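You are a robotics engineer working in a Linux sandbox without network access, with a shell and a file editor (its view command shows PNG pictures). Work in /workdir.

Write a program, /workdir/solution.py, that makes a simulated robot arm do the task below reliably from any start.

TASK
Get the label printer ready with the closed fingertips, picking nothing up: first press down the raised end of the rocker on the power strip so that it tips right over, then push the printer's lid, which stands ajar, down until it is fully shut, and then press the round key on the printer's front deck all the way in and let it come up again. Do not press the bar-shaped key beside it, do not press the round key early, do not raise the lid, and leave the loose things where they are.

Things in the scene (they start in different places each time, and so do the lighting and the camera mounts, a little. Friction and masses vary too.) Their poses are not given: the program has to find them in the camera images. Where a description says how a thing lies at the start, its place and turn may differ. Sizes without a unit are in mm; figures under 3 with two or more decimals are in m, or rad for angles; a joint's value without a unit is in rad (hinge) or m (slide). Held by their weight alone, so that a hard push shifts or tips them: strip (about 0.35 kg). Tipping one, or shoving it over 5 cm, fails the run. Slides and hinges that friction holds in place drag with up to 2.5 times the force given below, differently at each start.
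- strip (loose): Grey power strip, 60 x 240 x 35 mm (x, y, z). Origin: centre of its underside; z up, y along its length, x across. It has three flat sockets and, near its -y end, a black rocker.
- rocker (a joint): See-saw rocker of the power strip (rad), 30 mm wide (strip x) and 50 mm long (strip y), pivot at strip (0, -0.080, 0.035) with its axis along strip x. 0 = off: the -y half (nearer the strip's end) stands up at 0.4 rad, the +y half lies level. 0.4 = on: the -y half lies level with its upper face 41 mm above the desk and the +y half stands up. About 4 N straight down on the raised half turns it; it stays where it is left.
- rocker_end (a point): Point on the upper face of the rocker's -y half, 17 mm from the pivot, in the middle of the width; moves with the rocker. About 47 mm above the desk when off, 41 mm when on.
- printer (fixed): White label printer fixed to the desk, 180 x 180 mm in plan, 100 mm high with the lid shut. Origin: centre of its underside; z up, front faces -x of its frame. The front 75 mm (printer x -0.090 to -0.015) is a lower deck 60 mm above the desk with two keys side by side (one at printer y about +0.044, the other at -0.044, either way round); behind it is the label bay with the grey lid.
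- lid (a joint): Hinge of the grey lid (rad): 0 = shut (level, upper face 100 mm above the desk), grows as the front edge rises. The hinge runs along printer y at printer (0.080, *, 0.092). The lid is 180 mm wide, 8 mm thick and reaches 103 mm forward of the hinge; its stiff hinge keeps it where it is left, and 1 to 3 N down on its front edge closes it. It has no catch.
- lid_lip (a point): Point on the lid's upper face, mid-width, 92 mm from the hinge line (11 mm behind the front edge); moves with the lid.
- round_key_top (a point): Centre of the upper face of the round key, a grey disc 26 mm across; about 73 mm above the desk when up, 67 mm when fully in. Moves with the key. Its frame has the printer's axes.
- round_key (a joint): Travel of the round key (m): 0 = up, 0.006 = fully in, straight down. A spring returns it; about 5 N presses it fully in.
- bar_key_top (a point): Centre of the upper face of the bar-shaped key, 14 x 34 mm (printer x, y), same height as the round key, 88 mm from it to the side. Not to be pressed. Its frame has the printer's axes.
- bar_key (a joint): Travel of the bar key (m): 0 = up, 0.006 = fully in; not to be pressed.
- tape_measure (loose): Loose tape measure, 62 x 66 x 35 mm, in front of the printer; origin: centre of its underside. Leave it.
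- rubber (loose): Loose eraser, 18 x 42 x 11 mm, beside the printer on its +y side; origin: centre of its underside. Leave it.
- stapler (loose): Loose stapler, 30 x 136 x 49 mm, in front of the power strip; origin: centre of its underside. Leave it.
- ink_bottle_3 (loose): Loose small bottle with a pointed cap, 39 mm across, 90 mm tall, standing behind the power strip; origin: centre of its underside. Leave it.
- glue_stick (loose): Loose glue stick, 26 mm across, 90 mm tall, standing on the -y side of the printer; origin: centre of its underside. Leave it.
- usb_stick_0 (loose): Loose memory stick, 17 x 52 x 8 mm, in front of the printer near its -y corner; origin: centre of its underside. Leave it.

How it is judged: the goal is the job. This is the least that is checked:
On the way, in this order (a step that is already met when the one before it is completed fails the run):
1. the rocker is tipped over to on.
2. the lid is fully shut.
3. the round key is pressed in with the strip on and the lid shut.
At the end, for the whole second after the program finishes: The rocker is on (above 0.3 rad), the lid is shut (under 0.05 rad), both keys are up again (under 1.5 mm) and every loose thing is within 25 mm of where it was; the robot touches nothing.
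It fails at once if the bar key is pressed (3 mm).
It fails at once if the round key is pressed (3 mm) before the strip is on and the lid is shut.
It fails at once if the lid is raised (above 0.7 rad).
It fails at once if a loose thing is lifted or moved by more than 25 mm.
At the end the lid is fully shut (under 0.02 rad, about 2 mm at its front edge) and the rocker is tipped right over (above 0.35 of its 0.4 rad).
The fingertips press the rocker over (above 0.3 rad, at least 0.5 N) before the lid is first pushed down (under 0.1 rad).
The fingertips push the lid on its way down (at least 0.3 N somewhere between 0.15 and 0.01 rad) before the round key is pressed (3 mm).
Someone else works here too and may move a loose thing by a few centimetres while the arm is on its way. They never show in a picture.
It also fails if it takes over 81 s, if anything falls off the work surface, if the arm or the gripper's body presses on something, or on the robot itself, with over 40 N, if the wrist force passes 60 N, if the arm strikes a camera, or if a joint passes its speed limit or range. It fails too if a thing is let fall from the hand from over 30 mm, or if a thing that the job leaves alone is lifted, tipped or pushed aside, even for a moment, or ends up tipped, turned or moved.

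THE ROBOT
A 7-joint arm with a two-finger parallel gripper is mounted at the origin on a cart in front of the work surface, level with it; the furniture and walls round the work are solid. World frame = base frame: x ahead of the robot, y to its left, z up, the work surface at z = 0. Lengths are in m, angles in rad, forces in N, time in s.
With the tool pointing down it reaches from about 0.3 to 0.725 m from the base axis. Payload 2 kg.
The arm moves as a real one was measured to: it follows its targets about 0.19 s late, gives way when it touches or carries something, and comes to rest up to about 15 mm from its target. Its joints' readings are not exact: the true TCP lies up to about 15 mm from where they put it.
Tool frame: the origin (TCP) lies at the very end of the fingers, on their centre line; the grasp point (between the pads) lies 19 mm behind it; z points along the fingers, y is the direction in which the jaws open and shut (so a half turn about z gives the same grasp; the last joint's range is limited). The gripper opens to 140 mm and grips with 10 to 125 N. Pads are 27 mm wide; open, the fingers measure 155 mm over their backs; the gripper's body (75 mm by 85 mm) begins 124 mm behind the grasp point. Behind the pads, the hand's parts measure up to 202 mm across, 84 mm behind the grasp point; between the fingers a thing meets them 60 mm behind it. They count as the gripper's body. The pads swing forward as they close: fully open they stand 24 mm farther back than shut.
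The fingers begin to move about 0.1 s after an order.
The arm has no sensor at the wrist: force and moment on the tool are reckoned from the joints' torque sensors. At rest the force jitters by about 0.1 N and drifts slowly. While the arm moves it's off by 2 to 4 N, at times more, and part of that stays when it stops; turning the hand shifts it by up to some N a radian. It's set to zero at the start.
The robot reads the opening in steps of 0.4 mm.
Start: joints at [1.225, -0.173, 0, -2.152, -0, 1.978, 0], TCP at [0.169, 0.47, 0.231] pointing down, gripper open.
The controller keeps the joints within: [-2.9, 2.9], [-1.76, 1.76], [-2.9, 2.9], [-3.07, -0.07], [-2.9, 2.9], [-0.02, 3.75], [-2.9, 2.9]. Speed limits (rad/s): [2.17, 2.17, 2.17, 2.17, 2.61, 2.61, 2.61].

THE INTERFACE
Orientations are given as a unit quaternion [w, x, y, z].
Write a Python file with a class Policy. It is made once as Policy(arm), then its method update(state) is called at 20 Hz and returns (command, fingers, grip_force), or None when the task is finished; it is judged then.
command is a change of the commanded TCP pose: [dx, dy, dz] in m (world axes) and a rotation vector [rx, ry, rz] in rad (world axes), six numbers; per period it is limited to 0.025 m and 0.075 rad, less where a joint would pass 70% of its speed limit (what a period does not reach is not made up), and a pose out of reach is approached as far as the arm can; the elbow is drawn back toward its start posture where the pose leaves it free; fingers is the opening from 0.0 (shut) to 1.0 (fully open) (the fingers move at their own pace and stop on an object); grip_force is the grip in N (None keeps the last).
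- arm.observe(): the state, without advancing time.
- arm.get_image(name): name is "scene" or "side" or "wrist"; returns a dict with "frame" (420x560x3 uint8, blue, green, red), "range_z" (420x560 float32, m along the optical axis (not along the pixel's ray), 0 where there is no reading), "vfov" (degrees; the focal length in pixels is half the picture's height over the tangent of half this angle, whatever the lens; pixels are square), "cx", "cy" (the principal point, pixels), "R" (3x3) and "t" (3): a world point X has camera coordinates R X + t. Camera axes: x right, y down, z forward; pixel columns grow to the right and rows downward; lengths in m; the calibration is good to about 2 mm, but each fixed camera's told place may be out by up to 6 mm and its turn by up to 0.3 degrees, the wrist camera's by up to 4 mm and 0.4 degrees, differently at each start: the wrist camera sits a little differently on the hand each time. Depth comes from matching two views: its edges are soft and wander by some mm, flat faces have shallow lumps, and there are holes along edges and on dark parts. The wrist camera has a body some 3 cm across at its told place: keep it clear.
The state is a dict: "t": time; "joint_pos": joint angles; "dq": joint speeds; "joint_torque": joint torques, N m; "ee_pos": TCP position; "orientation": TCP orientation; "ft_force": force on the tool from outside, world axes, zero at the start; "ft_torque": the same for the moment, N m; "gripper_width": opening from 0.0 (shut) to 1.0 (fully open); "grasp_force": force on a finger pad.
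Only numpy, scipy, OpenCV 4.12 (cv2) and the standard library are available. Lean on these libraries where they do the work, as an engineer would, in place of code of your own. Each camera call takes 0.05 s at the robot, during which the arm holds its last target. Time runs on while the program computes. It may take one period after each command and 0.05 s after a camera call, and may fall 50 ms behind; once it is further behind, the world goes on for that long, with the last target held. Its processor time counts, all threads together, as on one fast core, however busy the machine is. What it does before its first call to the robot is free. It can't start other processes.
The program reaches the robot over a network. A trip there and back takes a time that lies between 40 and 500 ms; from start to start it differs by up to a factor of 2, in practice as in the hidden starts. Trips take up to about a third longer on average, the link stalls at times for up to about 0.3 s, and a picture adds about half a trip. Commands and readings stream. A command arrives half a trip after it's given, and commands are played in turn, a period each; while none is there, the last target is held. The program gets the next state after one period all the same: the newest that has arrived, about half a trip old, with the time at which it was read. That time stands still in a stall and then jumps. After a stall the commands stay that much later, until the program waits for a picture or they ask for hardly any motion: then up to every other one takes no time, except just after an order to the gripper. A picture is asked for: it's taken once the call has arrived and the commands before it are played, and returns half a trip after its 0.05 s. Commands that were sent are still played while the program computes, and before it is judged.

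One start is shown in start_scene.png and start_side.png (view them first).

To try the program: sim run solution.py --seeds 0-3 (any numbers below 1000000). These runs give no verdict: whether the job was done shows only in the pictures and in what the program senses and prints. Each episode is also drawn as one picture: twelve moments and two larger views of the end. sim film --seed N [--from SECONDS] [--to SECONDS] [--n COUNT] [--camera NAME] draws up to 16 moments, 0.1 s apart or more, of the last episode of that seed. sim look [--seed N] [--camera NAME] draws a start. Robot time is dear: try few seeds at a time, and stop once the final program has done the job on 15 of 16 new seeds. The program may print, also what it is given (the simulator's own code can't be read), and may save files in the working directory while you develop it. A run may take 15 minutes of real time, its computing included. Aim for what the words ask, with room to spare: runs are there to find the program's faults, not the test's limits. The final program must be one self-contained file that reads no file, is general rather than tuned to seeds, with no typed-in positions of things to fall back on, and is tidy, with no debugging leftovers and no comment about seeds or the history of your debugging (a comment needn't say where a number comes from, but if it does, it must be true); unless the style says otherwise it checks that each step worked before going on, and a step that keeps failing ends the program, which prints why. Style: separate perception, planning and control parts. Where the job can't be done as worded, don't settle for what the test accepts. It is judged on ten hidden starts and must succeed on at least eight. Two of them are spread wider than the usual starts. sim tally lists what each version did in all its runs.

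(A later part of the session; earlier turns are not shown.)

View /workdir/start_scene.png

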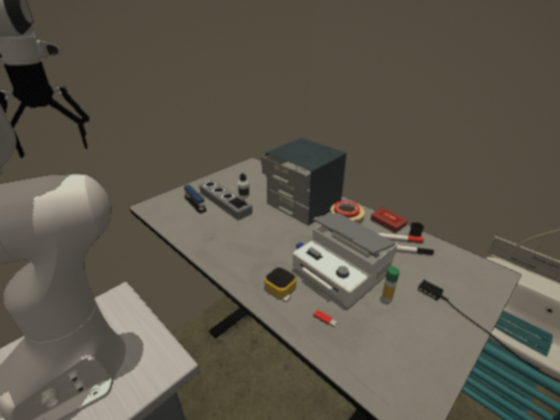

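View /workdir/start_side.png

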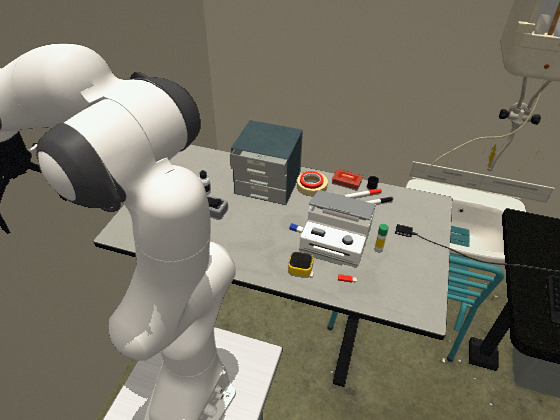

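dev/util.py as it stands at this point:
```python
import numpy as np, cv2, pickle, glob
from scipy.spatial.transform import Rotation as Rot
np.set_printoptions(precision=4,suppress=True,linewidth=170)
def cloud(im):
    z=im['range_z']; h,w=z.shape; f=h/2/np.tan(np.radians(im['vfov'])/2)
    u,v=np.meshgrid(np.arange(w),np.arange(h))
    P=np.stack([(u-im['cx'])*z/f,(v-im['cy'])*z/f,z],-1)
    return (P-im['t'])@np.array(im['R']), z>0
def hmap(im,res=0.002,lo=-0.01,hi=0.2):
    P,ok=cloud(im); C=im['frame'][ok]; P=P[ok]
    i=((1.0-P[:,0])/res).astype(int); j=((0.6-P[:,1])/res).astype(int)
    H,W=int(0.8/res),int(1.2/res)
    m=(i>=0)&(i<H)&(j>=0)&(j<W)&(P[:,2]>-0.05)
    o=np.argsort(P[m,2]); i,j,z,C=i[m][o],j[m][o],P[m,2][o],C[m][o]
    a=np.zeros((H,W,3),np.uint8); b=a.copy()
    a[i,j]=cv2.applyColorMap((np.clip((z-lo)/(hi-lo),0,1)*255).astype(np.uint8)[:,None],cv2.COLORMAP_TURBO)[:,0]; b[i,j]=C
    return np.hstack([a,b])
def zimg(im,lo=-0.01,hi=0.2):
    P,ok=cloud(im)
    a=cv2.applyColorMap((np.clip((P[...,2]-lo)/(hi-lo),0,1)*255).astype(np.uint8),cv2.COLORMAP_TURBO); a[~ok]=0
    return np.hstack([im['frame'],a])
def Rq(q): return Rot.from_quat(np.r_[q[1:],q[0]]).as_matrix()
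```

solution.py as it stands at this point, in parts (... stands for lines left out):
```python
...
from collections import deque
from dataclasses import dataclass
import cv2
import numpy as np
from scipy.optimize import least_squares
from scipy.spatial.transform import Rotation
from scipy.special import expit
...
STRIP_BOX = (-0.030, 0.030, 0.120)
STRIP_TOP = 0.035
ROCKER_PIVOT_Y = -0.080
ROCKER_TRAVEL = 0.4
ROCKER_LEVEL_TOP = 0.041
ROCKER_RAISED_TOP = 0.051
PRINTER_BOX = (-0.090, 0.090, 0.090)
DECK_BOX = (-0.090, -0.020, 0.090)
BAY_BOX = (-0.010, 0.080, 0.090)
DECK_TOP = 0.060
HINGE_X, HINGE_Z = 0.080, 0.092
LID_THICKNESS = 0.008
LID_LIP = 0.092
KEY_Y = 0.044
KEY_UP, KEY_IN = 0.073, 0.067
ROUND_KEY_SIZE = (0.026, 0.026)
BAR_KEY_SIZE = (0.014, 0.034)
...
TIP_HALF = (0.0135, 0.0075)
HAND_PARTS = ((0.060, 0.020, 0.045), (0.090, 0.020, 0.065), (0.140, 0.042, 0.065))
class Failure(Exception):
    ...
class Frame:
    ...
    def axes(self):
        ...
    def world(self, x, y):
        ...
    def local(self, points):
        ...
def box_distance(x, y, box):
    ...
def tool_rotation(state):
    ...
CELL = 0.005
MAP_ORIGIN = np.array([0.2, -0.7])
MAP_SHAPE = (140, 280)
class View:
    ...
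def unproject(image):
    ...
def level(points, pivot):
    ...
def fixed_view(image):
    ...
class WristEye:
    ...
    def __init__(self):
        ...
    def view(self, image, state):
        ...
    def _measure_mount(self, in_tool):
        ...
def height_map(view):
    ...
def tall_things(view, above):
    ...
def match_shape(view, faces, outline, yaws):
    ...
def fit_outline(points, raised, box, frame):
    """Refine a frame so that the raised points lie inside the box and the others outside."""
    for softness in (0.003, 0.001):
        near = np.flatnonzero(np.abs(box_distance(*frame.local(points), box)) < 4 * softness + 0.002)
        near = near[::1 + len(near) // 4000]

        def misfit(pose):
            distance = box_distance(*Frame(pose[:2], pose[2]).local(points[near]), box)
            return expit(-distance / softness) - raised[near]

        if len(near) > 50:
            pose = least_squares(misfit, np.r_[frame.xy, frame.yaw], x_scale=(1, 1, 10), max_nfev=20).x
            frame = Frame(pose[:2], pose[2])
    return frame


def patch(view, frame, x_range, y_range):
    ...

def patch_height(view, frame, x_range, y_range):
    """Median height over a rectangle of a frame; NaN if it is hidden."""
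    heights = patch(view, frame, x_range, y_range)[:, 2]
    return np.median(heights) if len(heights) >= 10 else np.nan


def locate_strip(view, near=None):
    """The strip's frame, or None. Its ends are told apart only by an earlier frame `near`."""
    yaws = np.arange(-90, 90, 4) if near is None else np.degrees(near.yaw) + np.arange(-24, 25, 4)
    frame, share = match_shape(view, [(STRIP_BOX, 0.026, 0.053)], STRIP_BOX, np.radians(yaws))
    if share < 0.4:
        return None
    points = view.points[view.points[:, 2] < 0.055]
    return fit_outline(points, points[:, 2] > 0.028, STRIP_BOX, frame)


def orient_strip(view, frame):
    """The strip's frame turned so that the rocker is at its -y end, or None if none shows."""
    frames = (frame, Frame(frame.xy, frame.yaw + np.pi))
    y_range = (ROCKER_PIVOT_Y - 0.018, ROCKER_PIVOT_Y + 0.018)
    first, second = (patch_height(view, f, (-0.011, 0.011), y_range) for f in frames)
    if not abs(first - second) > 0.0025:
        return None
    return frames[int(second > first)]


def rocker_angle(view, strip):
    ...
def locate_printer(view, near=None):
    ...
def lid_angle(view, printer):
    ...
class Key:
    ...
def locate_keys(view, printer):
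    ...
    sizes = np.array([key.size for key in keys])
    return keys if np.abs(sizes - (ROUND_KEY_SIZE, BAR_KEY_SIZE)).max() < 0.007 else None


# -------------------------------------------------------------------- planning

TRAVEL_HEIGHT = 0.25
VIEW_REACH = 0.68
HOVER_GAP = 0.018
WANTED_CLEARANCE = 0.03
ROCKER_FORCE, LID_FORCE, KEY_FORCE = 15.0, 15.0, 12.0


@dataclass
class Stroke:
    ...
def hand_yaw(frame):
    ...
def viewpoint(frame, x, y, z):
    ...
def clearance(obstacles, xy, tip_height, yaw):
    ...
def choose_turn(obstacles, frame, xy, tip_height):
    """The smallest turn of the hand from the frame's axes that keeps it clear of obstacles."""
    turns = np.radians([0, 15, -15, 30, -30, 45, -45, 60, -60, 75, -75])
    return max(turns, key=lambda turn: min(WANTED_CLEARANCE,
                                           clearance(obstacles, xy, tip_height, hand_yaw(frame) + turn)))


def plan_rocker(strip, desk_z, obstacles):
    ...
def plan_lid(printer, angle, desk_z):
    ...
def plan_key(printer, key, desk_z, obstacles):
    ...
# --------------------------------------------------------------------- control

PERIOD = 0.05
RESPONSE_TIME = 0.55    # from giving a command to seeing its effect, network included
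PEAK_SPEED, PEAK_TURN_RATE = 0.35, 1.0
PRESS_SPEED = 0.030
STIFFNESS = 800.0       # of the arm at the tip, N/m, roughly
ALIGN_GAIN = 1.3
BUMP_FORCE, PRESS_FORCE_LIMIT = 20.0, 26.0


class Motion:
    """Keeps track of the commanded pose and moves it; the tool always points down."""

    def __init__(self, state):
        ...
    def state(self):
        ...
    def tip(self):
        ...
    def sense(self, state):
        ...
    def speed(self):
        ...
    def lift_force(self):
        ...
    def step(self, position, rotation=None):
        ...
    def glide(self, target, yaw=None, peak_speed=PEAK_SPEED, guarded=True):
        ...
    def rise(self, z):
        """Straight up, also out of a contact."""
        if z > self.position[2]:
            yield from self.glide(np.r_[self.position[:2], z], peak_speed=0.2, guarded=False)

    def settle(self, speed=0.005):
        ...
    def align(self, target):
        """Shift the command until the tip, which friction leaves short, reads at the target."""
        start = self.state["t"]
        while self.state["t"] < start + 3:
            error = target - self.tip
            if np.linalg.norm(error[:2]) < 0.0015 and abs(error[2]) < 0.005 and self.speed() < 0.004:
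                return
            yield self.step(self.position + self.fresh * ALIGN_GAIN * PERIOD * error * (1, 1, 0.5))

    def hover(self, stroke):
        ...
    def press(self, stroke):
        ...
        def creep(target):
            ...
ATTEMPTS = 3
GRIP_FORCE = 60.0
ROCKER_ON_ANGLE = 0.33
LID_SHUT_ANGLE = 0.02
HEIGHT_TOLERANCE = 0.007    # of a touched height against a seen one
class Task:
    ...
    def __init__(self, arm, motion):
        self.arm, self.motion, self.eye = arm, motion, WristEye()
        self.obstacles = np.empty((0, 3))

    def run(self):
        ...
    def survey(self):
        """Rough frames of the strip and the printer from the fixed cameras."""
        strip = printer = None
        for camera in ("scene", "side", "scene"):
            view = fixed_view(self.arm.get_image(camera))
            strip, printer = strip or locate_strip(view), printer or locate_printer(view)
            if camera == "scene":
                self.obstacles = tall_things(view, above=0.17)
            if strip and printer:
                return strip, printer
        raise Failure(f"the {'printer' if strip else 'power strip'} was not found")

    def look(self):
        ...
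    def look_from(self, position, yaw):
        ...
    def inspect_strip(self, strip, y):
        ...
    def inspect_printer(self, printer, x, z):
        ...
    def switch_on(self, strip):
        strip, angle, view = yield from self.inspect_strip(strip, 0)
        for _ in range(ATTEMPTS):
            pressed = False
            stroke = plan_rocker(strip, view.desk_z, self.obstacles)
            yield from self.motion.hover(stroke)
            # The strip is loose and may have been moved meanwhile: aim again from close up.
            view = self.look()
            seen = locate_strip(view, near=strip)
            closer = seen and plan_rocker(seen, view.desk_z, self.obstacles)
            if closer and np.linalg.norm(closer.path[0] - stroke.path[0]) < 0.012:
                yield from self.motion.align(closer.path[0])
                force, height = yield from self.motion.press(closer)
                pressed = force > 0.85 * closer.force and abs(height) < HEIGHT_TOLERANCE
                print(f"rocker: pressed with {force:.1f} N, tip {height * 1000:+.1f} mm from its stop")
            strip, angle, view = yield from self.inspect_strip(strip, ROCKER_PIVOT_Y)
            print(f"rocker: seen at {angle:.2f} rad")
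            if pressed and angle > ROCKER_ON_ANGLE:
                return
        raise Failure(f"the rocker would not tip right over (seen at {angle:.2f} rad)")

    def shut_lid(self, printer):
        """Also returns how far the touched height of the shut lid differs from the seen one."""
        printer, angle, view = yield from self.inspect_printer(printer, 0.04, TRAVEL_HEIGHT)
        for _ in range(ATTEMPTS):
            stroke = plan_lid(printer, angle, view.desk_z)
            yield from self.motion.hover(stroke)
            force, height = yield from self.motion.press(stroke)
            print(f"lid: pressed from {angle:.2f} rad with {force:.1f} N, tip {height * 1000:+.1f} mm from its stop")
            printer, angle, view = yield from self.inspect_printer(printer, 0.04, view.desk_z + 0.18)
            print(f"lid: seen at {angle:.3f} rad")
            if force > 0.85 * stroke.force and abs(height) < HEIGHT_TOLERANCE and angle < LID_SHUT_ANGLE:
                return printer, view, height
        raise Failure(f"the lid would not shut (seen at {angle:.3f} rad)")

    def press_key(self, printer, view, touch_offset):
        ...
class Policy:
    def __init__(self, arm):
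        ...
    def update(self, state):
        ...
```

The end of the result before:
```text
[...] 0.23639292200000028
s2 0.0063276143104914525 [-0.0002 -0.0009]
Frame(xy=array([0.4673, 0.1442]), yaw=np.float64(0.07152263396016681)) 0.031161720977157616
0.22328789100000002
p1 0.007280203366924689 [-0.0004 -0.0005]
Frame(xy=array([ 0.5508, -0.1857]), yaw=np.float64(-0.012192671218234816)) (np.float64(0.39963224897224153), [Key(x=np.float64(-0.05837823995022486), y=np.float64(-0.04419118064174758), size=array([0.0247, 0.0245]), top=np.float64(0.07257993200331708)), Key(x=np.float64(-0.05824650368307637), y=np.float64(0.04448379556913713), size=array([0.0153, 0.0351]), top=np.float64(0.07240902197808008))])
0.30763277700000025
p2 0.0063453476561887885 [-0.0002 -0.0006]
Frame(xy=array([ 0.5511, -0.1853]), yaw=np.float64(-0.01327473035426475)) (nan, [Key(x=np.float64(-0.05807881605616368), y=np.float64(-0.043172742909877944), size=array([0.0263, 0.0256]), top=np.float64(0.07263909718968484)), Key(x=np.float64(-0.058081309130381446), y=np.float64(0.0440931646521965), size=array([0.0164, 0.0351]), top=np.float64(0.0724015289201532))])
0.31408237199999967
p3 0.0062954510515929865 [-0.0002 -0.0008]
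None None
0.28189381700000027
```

```bash
cd /workdir; cat > dev/mk.sh <<'E'
(cat solution.py; echo "SNAP=${1:-0}"; cat dev/tail.py) > dev/rec.py
E
sh dev/mk.sh 1; sim run dev/rec.py --seeds 6-7
```

```text
seed 6: ran (44.22 s, 1.8 s of it while the program computed)
  peaks (forces smoothed over 0.04 s; joint_speed as a share of its limit): {'wrist_N': 1.38, 'joint_speed': 0.41}
  printed:
    17.5 rocker: seen at 0.00 rad
    29.8 rocker: seen at 0.02 rad
    41.9 rocker: seen at 0.01 rad
    41.9 stopped: the rocker would not tip right over (seen at 0.01 rad)
    42.7 data/run_1799221872537.pkl
seed 7: ran (43.4 s, 1.5 s of it while the program computed)
  peaks (forces smoothed over 0.04 s; joint_speed as a share of its limit): {'wrist_N': 16.52, 'joint_speed': 0.58}
  printed:
    14.8   hover err [ 0.5 -1.4  0.7] end err [ 4.2 -1.1 -2.5] F [-5.4 -5.9 15.3] yaw -27.0
    14.8 rocker: pressed with 15.3 N, tip -2.5 mm from its stop
    18.1 rocker: seen at 0.40 rad
    28.2   hover err [-1.4  0.1 -3.1] end err [-2.3  1.4 -1.3] F [-3.6 -1.2 15.6] yaw 31.0
    28.2 lid: pressed from 0.43 rad with 16.0 N, tip -1.3 mm from its stop
    30.7 lid: seen at 0.001 rad
    38.4   hover err [-1.4  0.2 -2. ] end err [ 2.5 -1.5 -2. ] F [-4.1  0.  13.6] yaw 31.0
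    38.4 key: pressed with 13.9 N, tip -2.0 mm from its stop
    41.4 key: top seen at 72.7 mm, bar key's at 72.5 mm
    41.4 done: the strip is on, the lid is shut and the round key was pressed
    41.4 data/run_1799221874573.pkl
seed 6 drawn, picture: /workdir/pics/film_16_6.png
seed 7 drawn, picture: /workdir/pics/film_16_7.png
2 run
```

```bash
cd /workdir; cat > dev/rp.py <<'E'
import sys; sys.path.insert(0,'.')
from util import *
import solution as S
log,ims=pickle.load(open(sys.argv[1],'rb'))
e=S.WristEye(); near=None; pics=[]
for n,im,st in ims:
    if n!='wrist': continue
    v=e.view(im,st); pics.append(im['frame'])
    print('t %.1f'%st['t'],st['ee_pos'],'desk %.4f'%v.desk_z,np.array(e.mount_errors[-1]),end=' ')
    if st['ee_pos'][1]>0.02:
        _,sh=S.match_shape(v,[(S.STRIP_BOX,.026,.053)],S.STRIP_BOX,np.radians(np.arange(-90,90,4)))
        s=S.locate_strip(v,near if st['ee_pos'][2]<.15 else None); near=s or near
        print('share %.2f'%sh,s and (s.xy,np.degrees(s.yaw).round(1),'tip',s.local(st['ee_pos']),round(S.rocker_angle(v,s),3)))
    else:
        p=S.locate_printer(v); k=p and S.locate_keys(v,p); print(p and (p.xy,np.degrees(p.yaw).round(1),'tip',p.local(st['ee_pos']),k and np.array([k[0].x,k[0].y,*k[0].size,*k[1].size])))
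pics+=[pics[0]*0]*(-len(pics)%3)
cv2.imwrite(sys.argv[2],np.vstack([np.hstack(pics[i:i+3]) for i in range(0,len(pics),3)]))
if len(sys.argv)>3:
    for st,p in log[::4]:
        if float(sys.argv[3])<st['t']<float(sys.argv[4]): print('%.2f'%st['t'],p,st['ee_pos'],((st['ee_pos']-p)*1000).round(1),st['ft_force'].round(1))
E
python3 dev/rp.py data/run_1799221872537.pkl pics/a.png; python3 dev/rp.py data/run_1799221874573.pkl pics/b.png 4 16
```

View /workdir/pics/a.png

View /workdir/pics/b.png

```text
t 5.6 [0.5923 0.3346 0.2458] desk 0.0090 [ 0.0002 -0.0019] share 0.92 (array([0.6272, 0.3365]), np.float64(10.2), 'tip', array([-0.0347,  0.0043]), np.float64(0.022))
t 13.3 [0.6458 0.232  0.0782] desk 0.0088 [ 0.0002 -0.0022] share 0.32 None
t 18.1 [0.64   0.2518 0.2457] desk 0.0093 [ 0.0002 -0.0019] share 0.96 (array([0.6265, 0.3346]), np.float64(10.0), 'tip', array([-0.0011, -0.0839]), np.float64(0.001))
t 25.7 [0.645  0.2306 0.0785] desk 0.0089 [-0.0002 -0.0022] share 0.29 None
t 30.3 [0.6412 0.2506 0.2456] desk 0.0093 [ 0.0003 -0.0017] share 0.96 (array([0.6263, 0.3347]), np.float64(9.9), 'tip', array([ 0.0001, -0.0854]), np.float64(0.02))
t 37.8 [0.6445 0.2304 0.0783] desk 0.0089 [-0.     -0.0023] share 0.31 None
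t 42.4 [0.6415 0.2508 0.2455] desk 0.0093 [ 0.0003 -0.002 ] share 0.95 (array([0.6264, 0.3348]), np.float64(10.0), 'tip', array([ 0.0003, -0.0853]), np.float64(0.012))
t 5.1 [0.4738 0.3246 0.2462] desk 0.0063 [0.0001 0.0002] share 0.92 (array([0.4795, 0.3209]), np.float64(-27.5), 'tip', array([-0.0068,  0.0007]), np.float64(0.036))
t 10.8 [0.4338 0.2337 0.0756] desk 0.0056 [0.0001 0.0003] share 0.87 (array([0.4771, 0.3238]), np.float64(-26.6), 'tip', array([ 0.0017, -0.1   ]), np.float64(0.055))
t 15.2 [0.4374 0.2351 0.0441] desk 0.0054 [ 0.0003 -0.    ] share 0.00 None
t 18.5 [0.4447 0.2456 0.2459] desk 0.0061 [ 0.0003 -0.    ] share 0.96 (array([0.4798, 0.3221]), np.float64(-26.5), 'tip', array([ 0.0028, -0.0841]), np.float64(0.4))
t 21.9 [ 0.5854 -0.1224  0.2461] desk 0.0065 [0.0001 0.0001] (array([ 0.5554, -0.1545]), np.float64(30.8), 'tip', array([0.0422, 0.0123]), array([-0.0585,  0.0439,  0.0248,  0.0246,  0.0155,  0.0353]))
t 28.6 [ 0.5544 -0.1523  0.1051] desk 0.0058 [0.0003 0.0001] (array([ 0.5559, -0.1535]), np.float64(31.1), 'tip', array([-0.0007,  0.0019]), array([-0.058 ,  0.0442,  0.0249,  0.0239,  0.015 ,  0.0331]))
t 31.1 [ 0.5902 -0.1311  0.1831] desk 0.0063 [0.0004 0.0001] (array([ 0.5554, -0.1541]), np.float64(31.1), 'tip', array([0.0416, 0.0017]), array([-0.0577,  0.0437,  0.0253,  0.0261,  0.0157,  0.0352]))
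t 38.8 [ 0.4861 -0.1479  0.0701] desk 0.0055 [0.0001 0.    ] None
t 41.9 [ 0.5913 -0.1302  0.1821] desk 0.0063 [ 0.0004 -0.0002] (array([ 0.5555, -0.1546]), np.float64(31.1), 'tip', array([0.0433, 0.0025]), array([-0.0574,  0.0445,  0.0251,  0.0263,  0.0149,  0.0349]))
4.17 [0.4729 0.3274 0.25  ] [0.4637 0.328  0.246 ] [-9.2  0.6 -4. ] [-1.7 -3.2  0.1]
4.38 [0.4729 0.3274 0.25  ] [0.4724 0.3241 0.2458] [-0.6 -3.2 -4.2] [-1.2 -2.4  0.6]
4.57 [0.4729 0.3274 0.25  ] [0.4743 0.3237 0.2458] [ 1.4 -3.7 -4.2] [-0.9 -1.7  0.5]
5.46 [0.465  0.3081 0.25  ] [0.4739 0.3246 0.2462] [ 8.9 16.5 -3.8] [-0.6 -1.7  0.9]
5.62 [0.4423 0.2532 0.25  ] [0.4738 0.3246 0.2462] [31.6 71.4 -3.8] [-0.8 -1.6  0.9]
5.88 [0.4343 0.2339 0.2496] [0.4736 0.3176 0.2452] [39.3 83.7 -4.4] [0.3 1.4 0.7]
6.08 [0.4343 0.2339 0.239 ] [0.4627 0.2783 0.2439] [28.3 44.4  4.9] [-1.  -1.  -0.5]
6.27 [0.4343 0.2339 0.2161] [0.4475 0.2425 0.249 ] [13.2  8.5 32.9] [-0.8 -3.6  1.1]
6.47 [0.4343 0.2339 0.1846] [0.4356 0.2357 0.2463] [ 1.2  1.8 61.7] [-0.8 -2.9  2.5]
6.65 [0.4343 0.2339 0.1494] [0.4322 0.2366 0.2297] [-2.1  2.7 80.3] [ 0.8 -1.8  2.6]
6.87 [0.4343 0.2339 0.1165] [0.4315 0.2356 0.1992] [-2.8  1.7 82.7] [-0.7 -1.9  1.5]
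7.07 [0.4343 0.2339 0.091 ] [0.4317 0.2341 0.1643] [-2.6  0.2 73.3] [-1.2 -2.9  0.5]
7.27 [0.4343 0.2339 0.0771] [0.4317 0.2326 0.1293] [-2.6 -1.4 52.2] [-0.7 -2.2  0.5]
7.47 [0.4343 0.2339 0.0753] [0.4317 0.2312 0.1001] [-2.7 -2.8 24.8] [-0.5 -1.7  0.6]
7.67 [0.4343 0.2339 0.0753] [0.4319 0.2302 0.081 ] [-2.5 -3.7  5.7] [-0.1 -1.6  1. ]
7.85 [0.4343 0.2339 0.0753] [0.4324 0.2301 0.0747] [-2.  -3.8 -0.6] [-0.5 -1.5  0.7]
8.07 [0.4345 0.2344 0.0754] [0.4329 0.2303 0.0746] [-1.6 -4.1 -0.7] [-0.7 -1.9  0.9]
8.27 [0.4349 0.2353 0.0755] [0.433  0.2304 0.0746] [-1.9 -5.  -0.8] [-1.  -2.2  0.9]
8.46 [0.4352 0.2362 0.0756] [0.433  0.2305 0.0747] [-2.3 -5.8 -0.9] [-0.8 -2.3  0.7]
8.66 [0.4356 0.2371 0.0756] [0.4328 0.231  0.0747] [-2.8 -6.1 -1. ] [-0.8 -2.7  0.7]
8.88 [0.436  0.2377 0.0757] [0.4326 0.2317 0.0747] [-3.4 -6.1 -1. ] [-0.6 -2.8  0.3]
9.07 [0.4365 0.2382 0.0758] [0.4325 0.2322 0.0747] [-4.  -6.1 -1.1] [-0.7 -2.3  0.1]
9.27 [0.437  0.2386 0.0759] [0.4324 0.2326 0.0748] [-4.6 -6.1 -1.1] [-0.8 -2.4 -0.1]
9.47 [0.4375 0.2389 0.0759] [0.4324 0.2328 0.0748] [-5.1 -6.1 -1.1] [-1.  -2.4 -0. ]
9.67 [0.438  0.2392 0.076 ] [0.4324 0.233  0.0748] [-5.6 -6.2 -1.2] [-1.1 -2.4  0.2]
9.87 [0.4385 0.2394 0.0761] [0.4325 0.2331 0.0748] [-6.  -6.4 -1.2] [-1.1 -2.5  0.2]
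10.07 [0.4389 0.2397 0.0761] [0.4326 0.2331 0.0749] [-6.4 -6.5 -1.3] [-1.  -2.5  0.3]
10.26 [0.4394 0.2399 0.0762] [0.4327 0.2332 0.0749] [-6.7 -6.7 -1.3] [-1.3 -2.3 -0.1]
10.97 [0.4395 0.2403 0.0762] [0.434  0.2337 0.0755] [-5.5 -6.6 -0.6] [-1.2 -2.  -0. ]
11.18 [0.4393 0.241  0.0761] [0.434  0.2338 0.0755] [-5.3 -7.2 -0.6] [-1.1 -2.   0. ]
11.37 [0.4391 0.2416 0.0759] [0.434  0.234  0.0755] [-5.1 -7.6 -0.5] [-0.8 -2.4 -0.1]
11.37 [0.4391 0.2416 0.0759] [0.434  0.234  0.0755] [-5.1 -7.6 -0.5] [-0.8 -2.4 -0.1]
11.77 [0.4391 0.2417 0.0729] [0.4336 0.2349 0.0753] [-5.4 -6.8  2.4] [ 0.1 -3.3 -0. ]
11.93 [0.4391 0.2417 0.0669] [0.4336 0.235  0.0753] [-5.5 -6.6  8.4] [ 0.1 -3.2 -0.2]
12.17 [0.4391 0.2417 0.0609] [0.4335 0.2352 0.0753] [-5.5 -6.5 14.3] [ 0.3 -3.4 -0.2]
12.37 [0.4391 0.2417 0.0549] [0.4338 0.2354 0.0742] [-5.2 -6.3 19.3] [-0.4 -3.1  0.5]
12.57 [0.4391 0.2417 0.0489] [0.4347 0.2358 0.0693] [-4.4 -5.8 20.3] [-1.  -2.1  0.5]
12.77 [0.4391 0.2417 0.0436] [0.4355 0.2362 0.063 ] [-3.6 -5.5 19.3] [-0.4 -0.9  1.4]
12.97 [0.4391 0.2417 0.0376] [0.4364 0.2366 0.0569] [-2.7 -5.1 19.2] [-1.2 -1.3  1.2]
13.17 [0.4391 0.2417 0.0316] [0.4367 0.2366 0.0521] [-2.3 -5.1 20.4] [-2.4 -3.4  6.3]
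13.37 [0.4391 0.2417 0.0316] [0.4367 0.2362 0.0515] [-2.4 -5.5 19.9] [-2.4 -3.5  6.4]
13.55 [0.4391 0.2417 0.0316] [0.4364 0.235  0.0477] [-2.6 -6.7 16.1] [-1.8 -4.2  5.8]
13.77 [0.4391 0.2417 0.0316] [0.4374 0.2351 0.0443] [-1.7 -6.6 12.6] [-4.6 -5.3 10.9]
13.97 [0.4391 0.2417 0.0301] [0.4374 0.2351 0.0443] [-1.7 -6.6 14.1] [-4.  -5.  10.8]
14.16 [0.4391 0.2417 0.0241] [0.4374 0.2351 0.0443] [-1.7 -6.6 20.1] [-4.1 -5.  10.8]
14.34 [0.4391 0.2417 0.024 ] [0.4374 0.2351 0.0443] [-1.7 -6.6 20.3] [-4.1 -5.1 10.9]
14.55 [0.4391 0.2417 0.024 ] [0.4374 0.2351 0.0441] [-1.6 -6.6 20.2] [-5.4 -5.8 15.3]
14.77 [0.4391 0.2417 0.024 ] [0.4374 0.2351 0.0441] [-1.6 -6.6 20.2] [-5.4 -5.9 15.1]
15.34 [0.4391 0.2417 0.0308] [0.4374 0.2351 0.0441] [-1.6 -6.6 13.3] [-5.4 -6.  15.1]
15.56 [0.4391 0.2417 0.0504] [0.4374 0.2351 0.0441] [-1.6 -6.6 -6.3] [-5.5 -6.  15.3]
15.75 [0.4391 0.2417 0.0805] [0.4375 0.2351 0.0442] [ -1.6  -6.6 -36.3] [-5.2 -5.8 12.5]
15.93 [0.4391 0.2417 0.1174] [0.4377 0.2353 0.0447] [ -1.4  -6.3 -72.7] [-1.9 -2.9  0.9]
```

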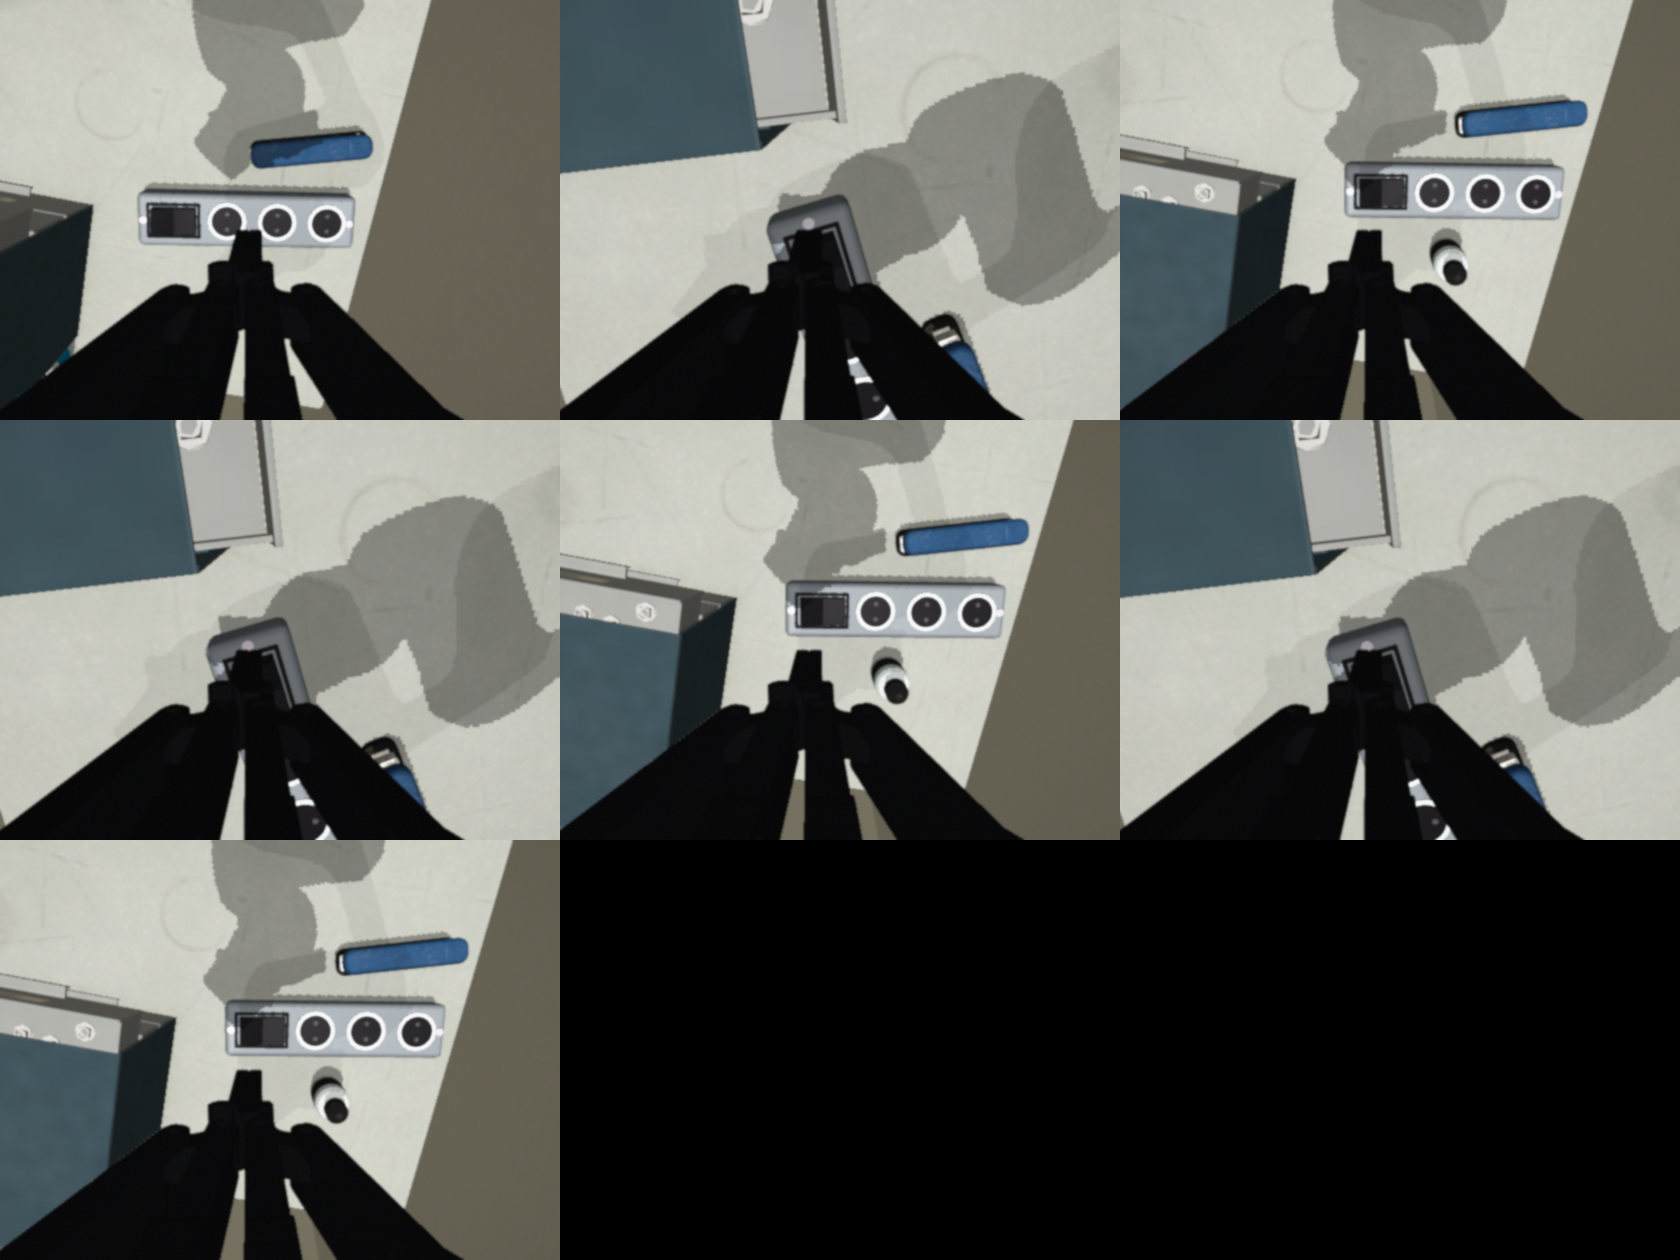

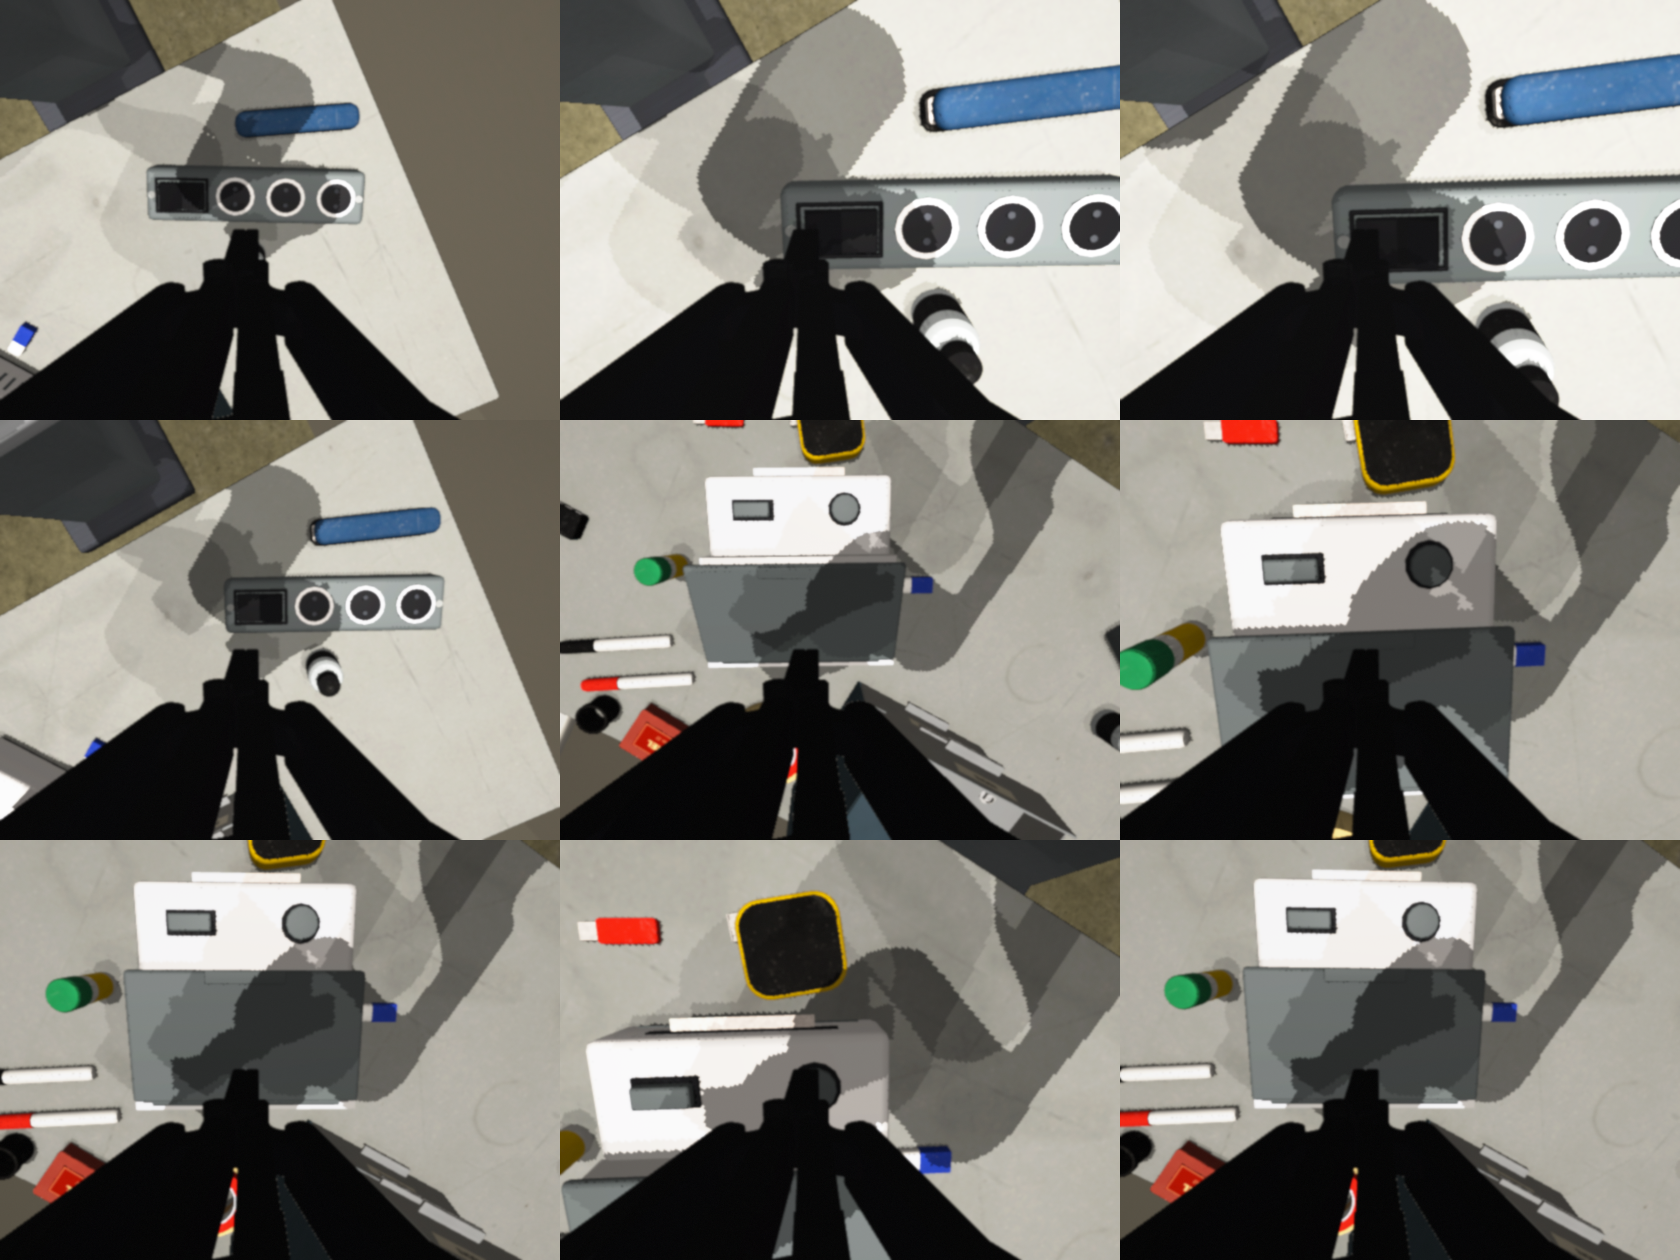

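```bash
cd /workdir; python3 - <<'E'
s=open('solution.py').read()
def rep(a,b):
    global s
    assert s.count(a)==1,a
    s=s.replace(a,b)
a=s.index('def locate_strip'); b=s.index('def orient_strip')
s=s[:a]+'''def fit_strip(view, frame):
    points = view.points[view.points[:, 2] < 0.055]
    return fit_outline(points, points[:, 2] > 0.028, STRIP_BOX, frame)


def locate_strip(view):
    """The strip's frame, either way round, or None."""
    frame, share = match_shape(view, [(STRIP_BOX, 0.026, 0.053)], STRIP_BOX, np.radians(np.arange(-90, 90, 4)))
    return fit_strip(view, frame) if share > 0.4 else None


def track_strip(view, frame):
    """The strip's frame refined in a close view of its rocker end; None if it has been moved away."""
    frame = fit_strip(view, frame)
    end = -STRIP_BOX[2]
    on_strip = patch(view, frame, (-0.025, 0.025), (end + 0.005, ROCKER_PIVOT_Y + 0.02))[:, 2]
    beyond = patch(view, frame, (-0.025, 0.025), (end - 0.020, end - 0.006))[:, 2]
    still_there = len(on_strip) > 200 and np.mean(on_strip > 0.028) > 0.9
    return frame if still_there and np.sum(beyond > 0.028) <= 0.3 * len(beyond) else None


'''+s[b:]
rep("seen = locate_strip(view, near=strip)","seen = track_strip(view, strip)")
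rep('''            return expit(-distance / softness) - raised[near]

        if len(near) > 50:
            pose = least_squares(misfit, np.r_[frame.xy, frame.yaw], x_scale=(1, 1, 10), max_nfev=20).x
''','''            # The last three terms keep the frame in place along edges that are hidden.
            return np.r_[expit(-distance / softness) - raised[near], (pose - start) * (150, 150, 15)]

        if len(near) > 50:
            pose = least_squares(misfit, start, x_scale=(1, 1, 10), max_nfev=20).x
''')
rep("        near = near[::1 + len(near) // 4000]\n","        near = near[::1 + len(near) // 4000]\n        start = np.r_[frame.xy, frame.yaw]\n")
rep('''    turns = np.radians([0, 15, -15, 30, -30, 45, -45, 60, -60, 75, -75])
''','''    turns = np.radians(sorted(range(90, -91, -15), key=abs))
    turns = turns[np.abs(hand_yaw(frame) + turns - np.arctan2(xy[1], xy[0])) < WRIST_RANGE]
''')
rep("VIEW_REACH = 0.68\n","VIEW_REACH = 0.70\nWRIST_RANGE = 2.5\n")
rep('''        """Straight up, also out of a contact."""
        if z > self.position[2]:
            yield from self.glide(np.r_[self.position[:2], z], peak_speed=0.2, guarded=False)
''','''        """Straight up, also out of a contact, until the tip is most of the way there."""
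        if z > self.position[2]:
            yield from self.glide(np.r_[self.position[:2], z], peak_speed=0.2, guarded=False)
            start = self.state["t"]
            while self.tip[2] < z - 0.045 and self.state["t"] < start + 2:
                yield self.step(self.position)
''')
rep("< 0.0015 and abs(error[2])","< 0.002 and abs(error[2])")
rep("ALIGN_GAIN = 1.3","ALIGN_GAIN = 1.6")
rep('''            if camera == "scene":
''','''            if self.obstacles is None:
''')
rep("self.obstacles = np.empty((0, 3))","self.obstacles = None")
rep('''Rough frames of the strip and the printer from the fixed cameras."""''','''Rough frames of the strip and the printer; the first picture also maps tall furniture."""''')
rep('''tip {height * 1000:+.1f} mm from its stop")
            strip, angle''','''tip {height * 1000:+.1f} mm from its stop")
            else:
                print("rocker: the strip is no longer under the fingertips, looking again")
            strip, angle''')
open('solution.py','w').write(s)
E
cat > dev/tr.py <<'E'
import sys; sys.path.insert(0,'.')
from util import *
import solution as S
for f in sorted(glob.glob('data/run_*'))[:2]:
    log,ims=pickle.load(open(f,'rb')); e=S.WristEye()
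    v=e.view(*ims[1][1:]); s=S.orient_strip(v,S.locate_strip(v)); v=e.view(*ims[2][1:])
    r0=s.world(0,-.098)
    for d in [(0,0),(.008,0),(0,.008),(0,-.008),(.015,0),(-.015,0),(0,.015),(0,-.015),(.025,0),(-.025,0),(0,.025),(0,-.025),(0,.04),(0,-.04),(.04,0)]:
        t=S.track_strip(v,S.Frame(s.world(*d),s.yaw)); print(d,t and ((t.world(0,-.098)-r0)*1000).round(1))
E
python3 dev/tr.py; sed -i 's/s=S.locate_strip(v,near if st\[.ee_pos.\]\[2\]<.15 else None)/s=S.track_strip(v,near) if st["ee_pos"][2]<.15 else S.locate_strip(v)/' dev/rp.py
sh dev/mk.sh 1; sim run dev/rec.py --seeds 1,2,6
```

```text
(0, 0) [-1.5  1.6]
(0.008, 0) [-1.5  1.6]
(0, 0.008) [-1.5  1.6]
(0, -0.008) [-1.5  1.6]
(0.015, 0) [-1.5  1.6]
(-0.015, 0) [-1.5  1.6]
(0, 0.015) [-1.5  1.6]
(0, -0.015) [-1.5  1.6]
(0.025, 0) [-1.5  1.6]
(-0.025, 0) [-1.5  1.6]
(0, 0.025) [-1.5  1.6]
(0, -0.025) [-1.5  1.6]
(0, 0.04) None
(0, -0.04) [-1.5  1.6]
(0.04, 0) [-1.5  1.5]
(0, 0) [-1.3  1.9]
(0.008, 0) [-1.3  2. ]
(0, 0.008) [-1.1  2.4]
(0, -0.008) [-1.2  2.2]
(0.015, 0) [-1.2  2.1]
(-0.015, 0) [-1.1  2.4]
(0, 0.015) [-1.2  2.1]
(0, -0.015) [-1.2  2.1]
(0.025, 0) [-3.1  3.2]
(-0.025, 0) [-1.2  2.1]
(0, 0.025) [-1.4  1.7]
(0, -0.025) [-1.2  2.2]
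(0, 0.04) None
(0, -0.04) [-1.   2.6]
(0.04, 0) [14.7 -4.5]
seed 1: ran (45.28 s, 1.51 s of it while the program computed)
  peaks (forces smoothed over 0.04 s; joint_speed as a share of its limit): {'wrist_N': 16.56, 'joint_speed': 0.38}
  printed:
    15.6   hover err [1.4 1.3 1. ] end err [ 5.7 -1.6 -3.7] F [-7.8  0.9 16.3] yaw -45.0
    15.6 rocker: pressed with 16.0 N, tip -3.7 mm from its stop
    20.1 rocker: seen at 0.41 rad
    30.5   hover err [-1.9 -0.4 -2.6] end err [-1.8  1.  -2.7] F [-7.6  3.6 15.3] yaw -15.0
    30.5 lid: pressed from 0.35 rad with 15.2 N, tip -2.7 mm from its stop
    33.1 lid: seen at 0.001 rad
    40.3   hover err [-1.9  0.6 -1.9] end err [ 2.9  0.5 -1.5] F [-7.2  2.3 14.3] yaw -16.0
    40.3 key: pressed with 13.9 N, tip -1.5 mm from its stop
    43.4 key: top seen at 72.7 mm, bar key's at 72.6 mm
    43.4 done: the strip is on, the lid is shut and the round key was pressed
    43.4 data/run_1799221988677.pkl
seed 2: ran (41.78 s, 1.43 s of it while the program computed)
  peaks (forces smoothed over 0.04 s; joint_speed as a share of its limit): {'wrist_N': 18.12, 'joint_speed': 0.43}
  printed:
    12.8   hover err [-1.5 -0.8 -0.8] end err [ 5.7 -2.5 -0.4] F [-4.5 -4.3 15.1] yaw -1.0
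    12.8 rocker: pressed with 15.4 N, tip -0.4 mm from its stop
    16.1 rocker: seen at 0.38 rad
    27.7   hover err [-0.6  1.9 -3.4] end err [ 0.7  0.7 -0.3] F [-7.4  1.  17.2] yaw -51.0
    27.7 lid: pressed from 0.41 rad with 16.0 N, tip -0.3 mm from its stop
    30.3 lid: seen at 0.001 rad
    36.7   hover err [-1.7  1.  -2.4] end err [ 1.7 -2.1 -0.5] F [-4.2  1.6 12.4] yaw -51.0
    36.7 key: pressed with 12.1 N, tip -0.5 mm from its stop
    39.9 key: top seen at 72.7 mm, bar key's at 72.6 mm
    39.9 done: the strip is on, the lid is shut and the round key was pressed
    39.9 data/run_1799221987370.pkl
seed 6: ran (51.86 s, 1.43 s of it while the program computed)
  peaks (forces smoothed over 0.04 s; joint_speed as a share of its limit): {'wrist_N': 17.25, 'joint_speed': 0.41}
  printed:
    18.6   hover err [0.1 0.9 0.7] end err [ 3.5 -0.9 -5. ] F [-4.5 -3.1 16.2] yaw -50.0
    18.6 rocker: pressed with 16.3 N, tip -5.0 mm from its stop
    23.7 rocker: seen at 0.39 rad
    36.0   hover err [-0.8  0.4 -3.7] end err [-1.8 -0.2 -3.8] F [-2.2 -0.9 17.6] yaw -7.0
    36.0 lid: pressed from 0.30 rad with 16.3 N, tip -3.8 mm from its stop
    39.0 lid: seen at 0.002 rad
    46.5   hover err [-1.1  1.6 -2.2] end err [ 1.5 -0.9 -1.5] F [-2.  -1.2 13.8] yaw -7.0
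    46.5 key: pressed with 13.5 N, tip -1.5 mm from its stop
    49.8 key: top seen at 72.7 mm, bar key's at 72.6 mm
    49.8 done: the strip is on, the lid is shut and the round key was pressed
    49.8 data/run_1799221992752.pkl
seed 1 drawn, picture: /workdir/pics/film_19_1.png
seed 2 drawn, picture: /workdir/pics/film_19_2.png
seed 6 drawn, picture: /workdir/pics/film_19_6.png
3 run
```

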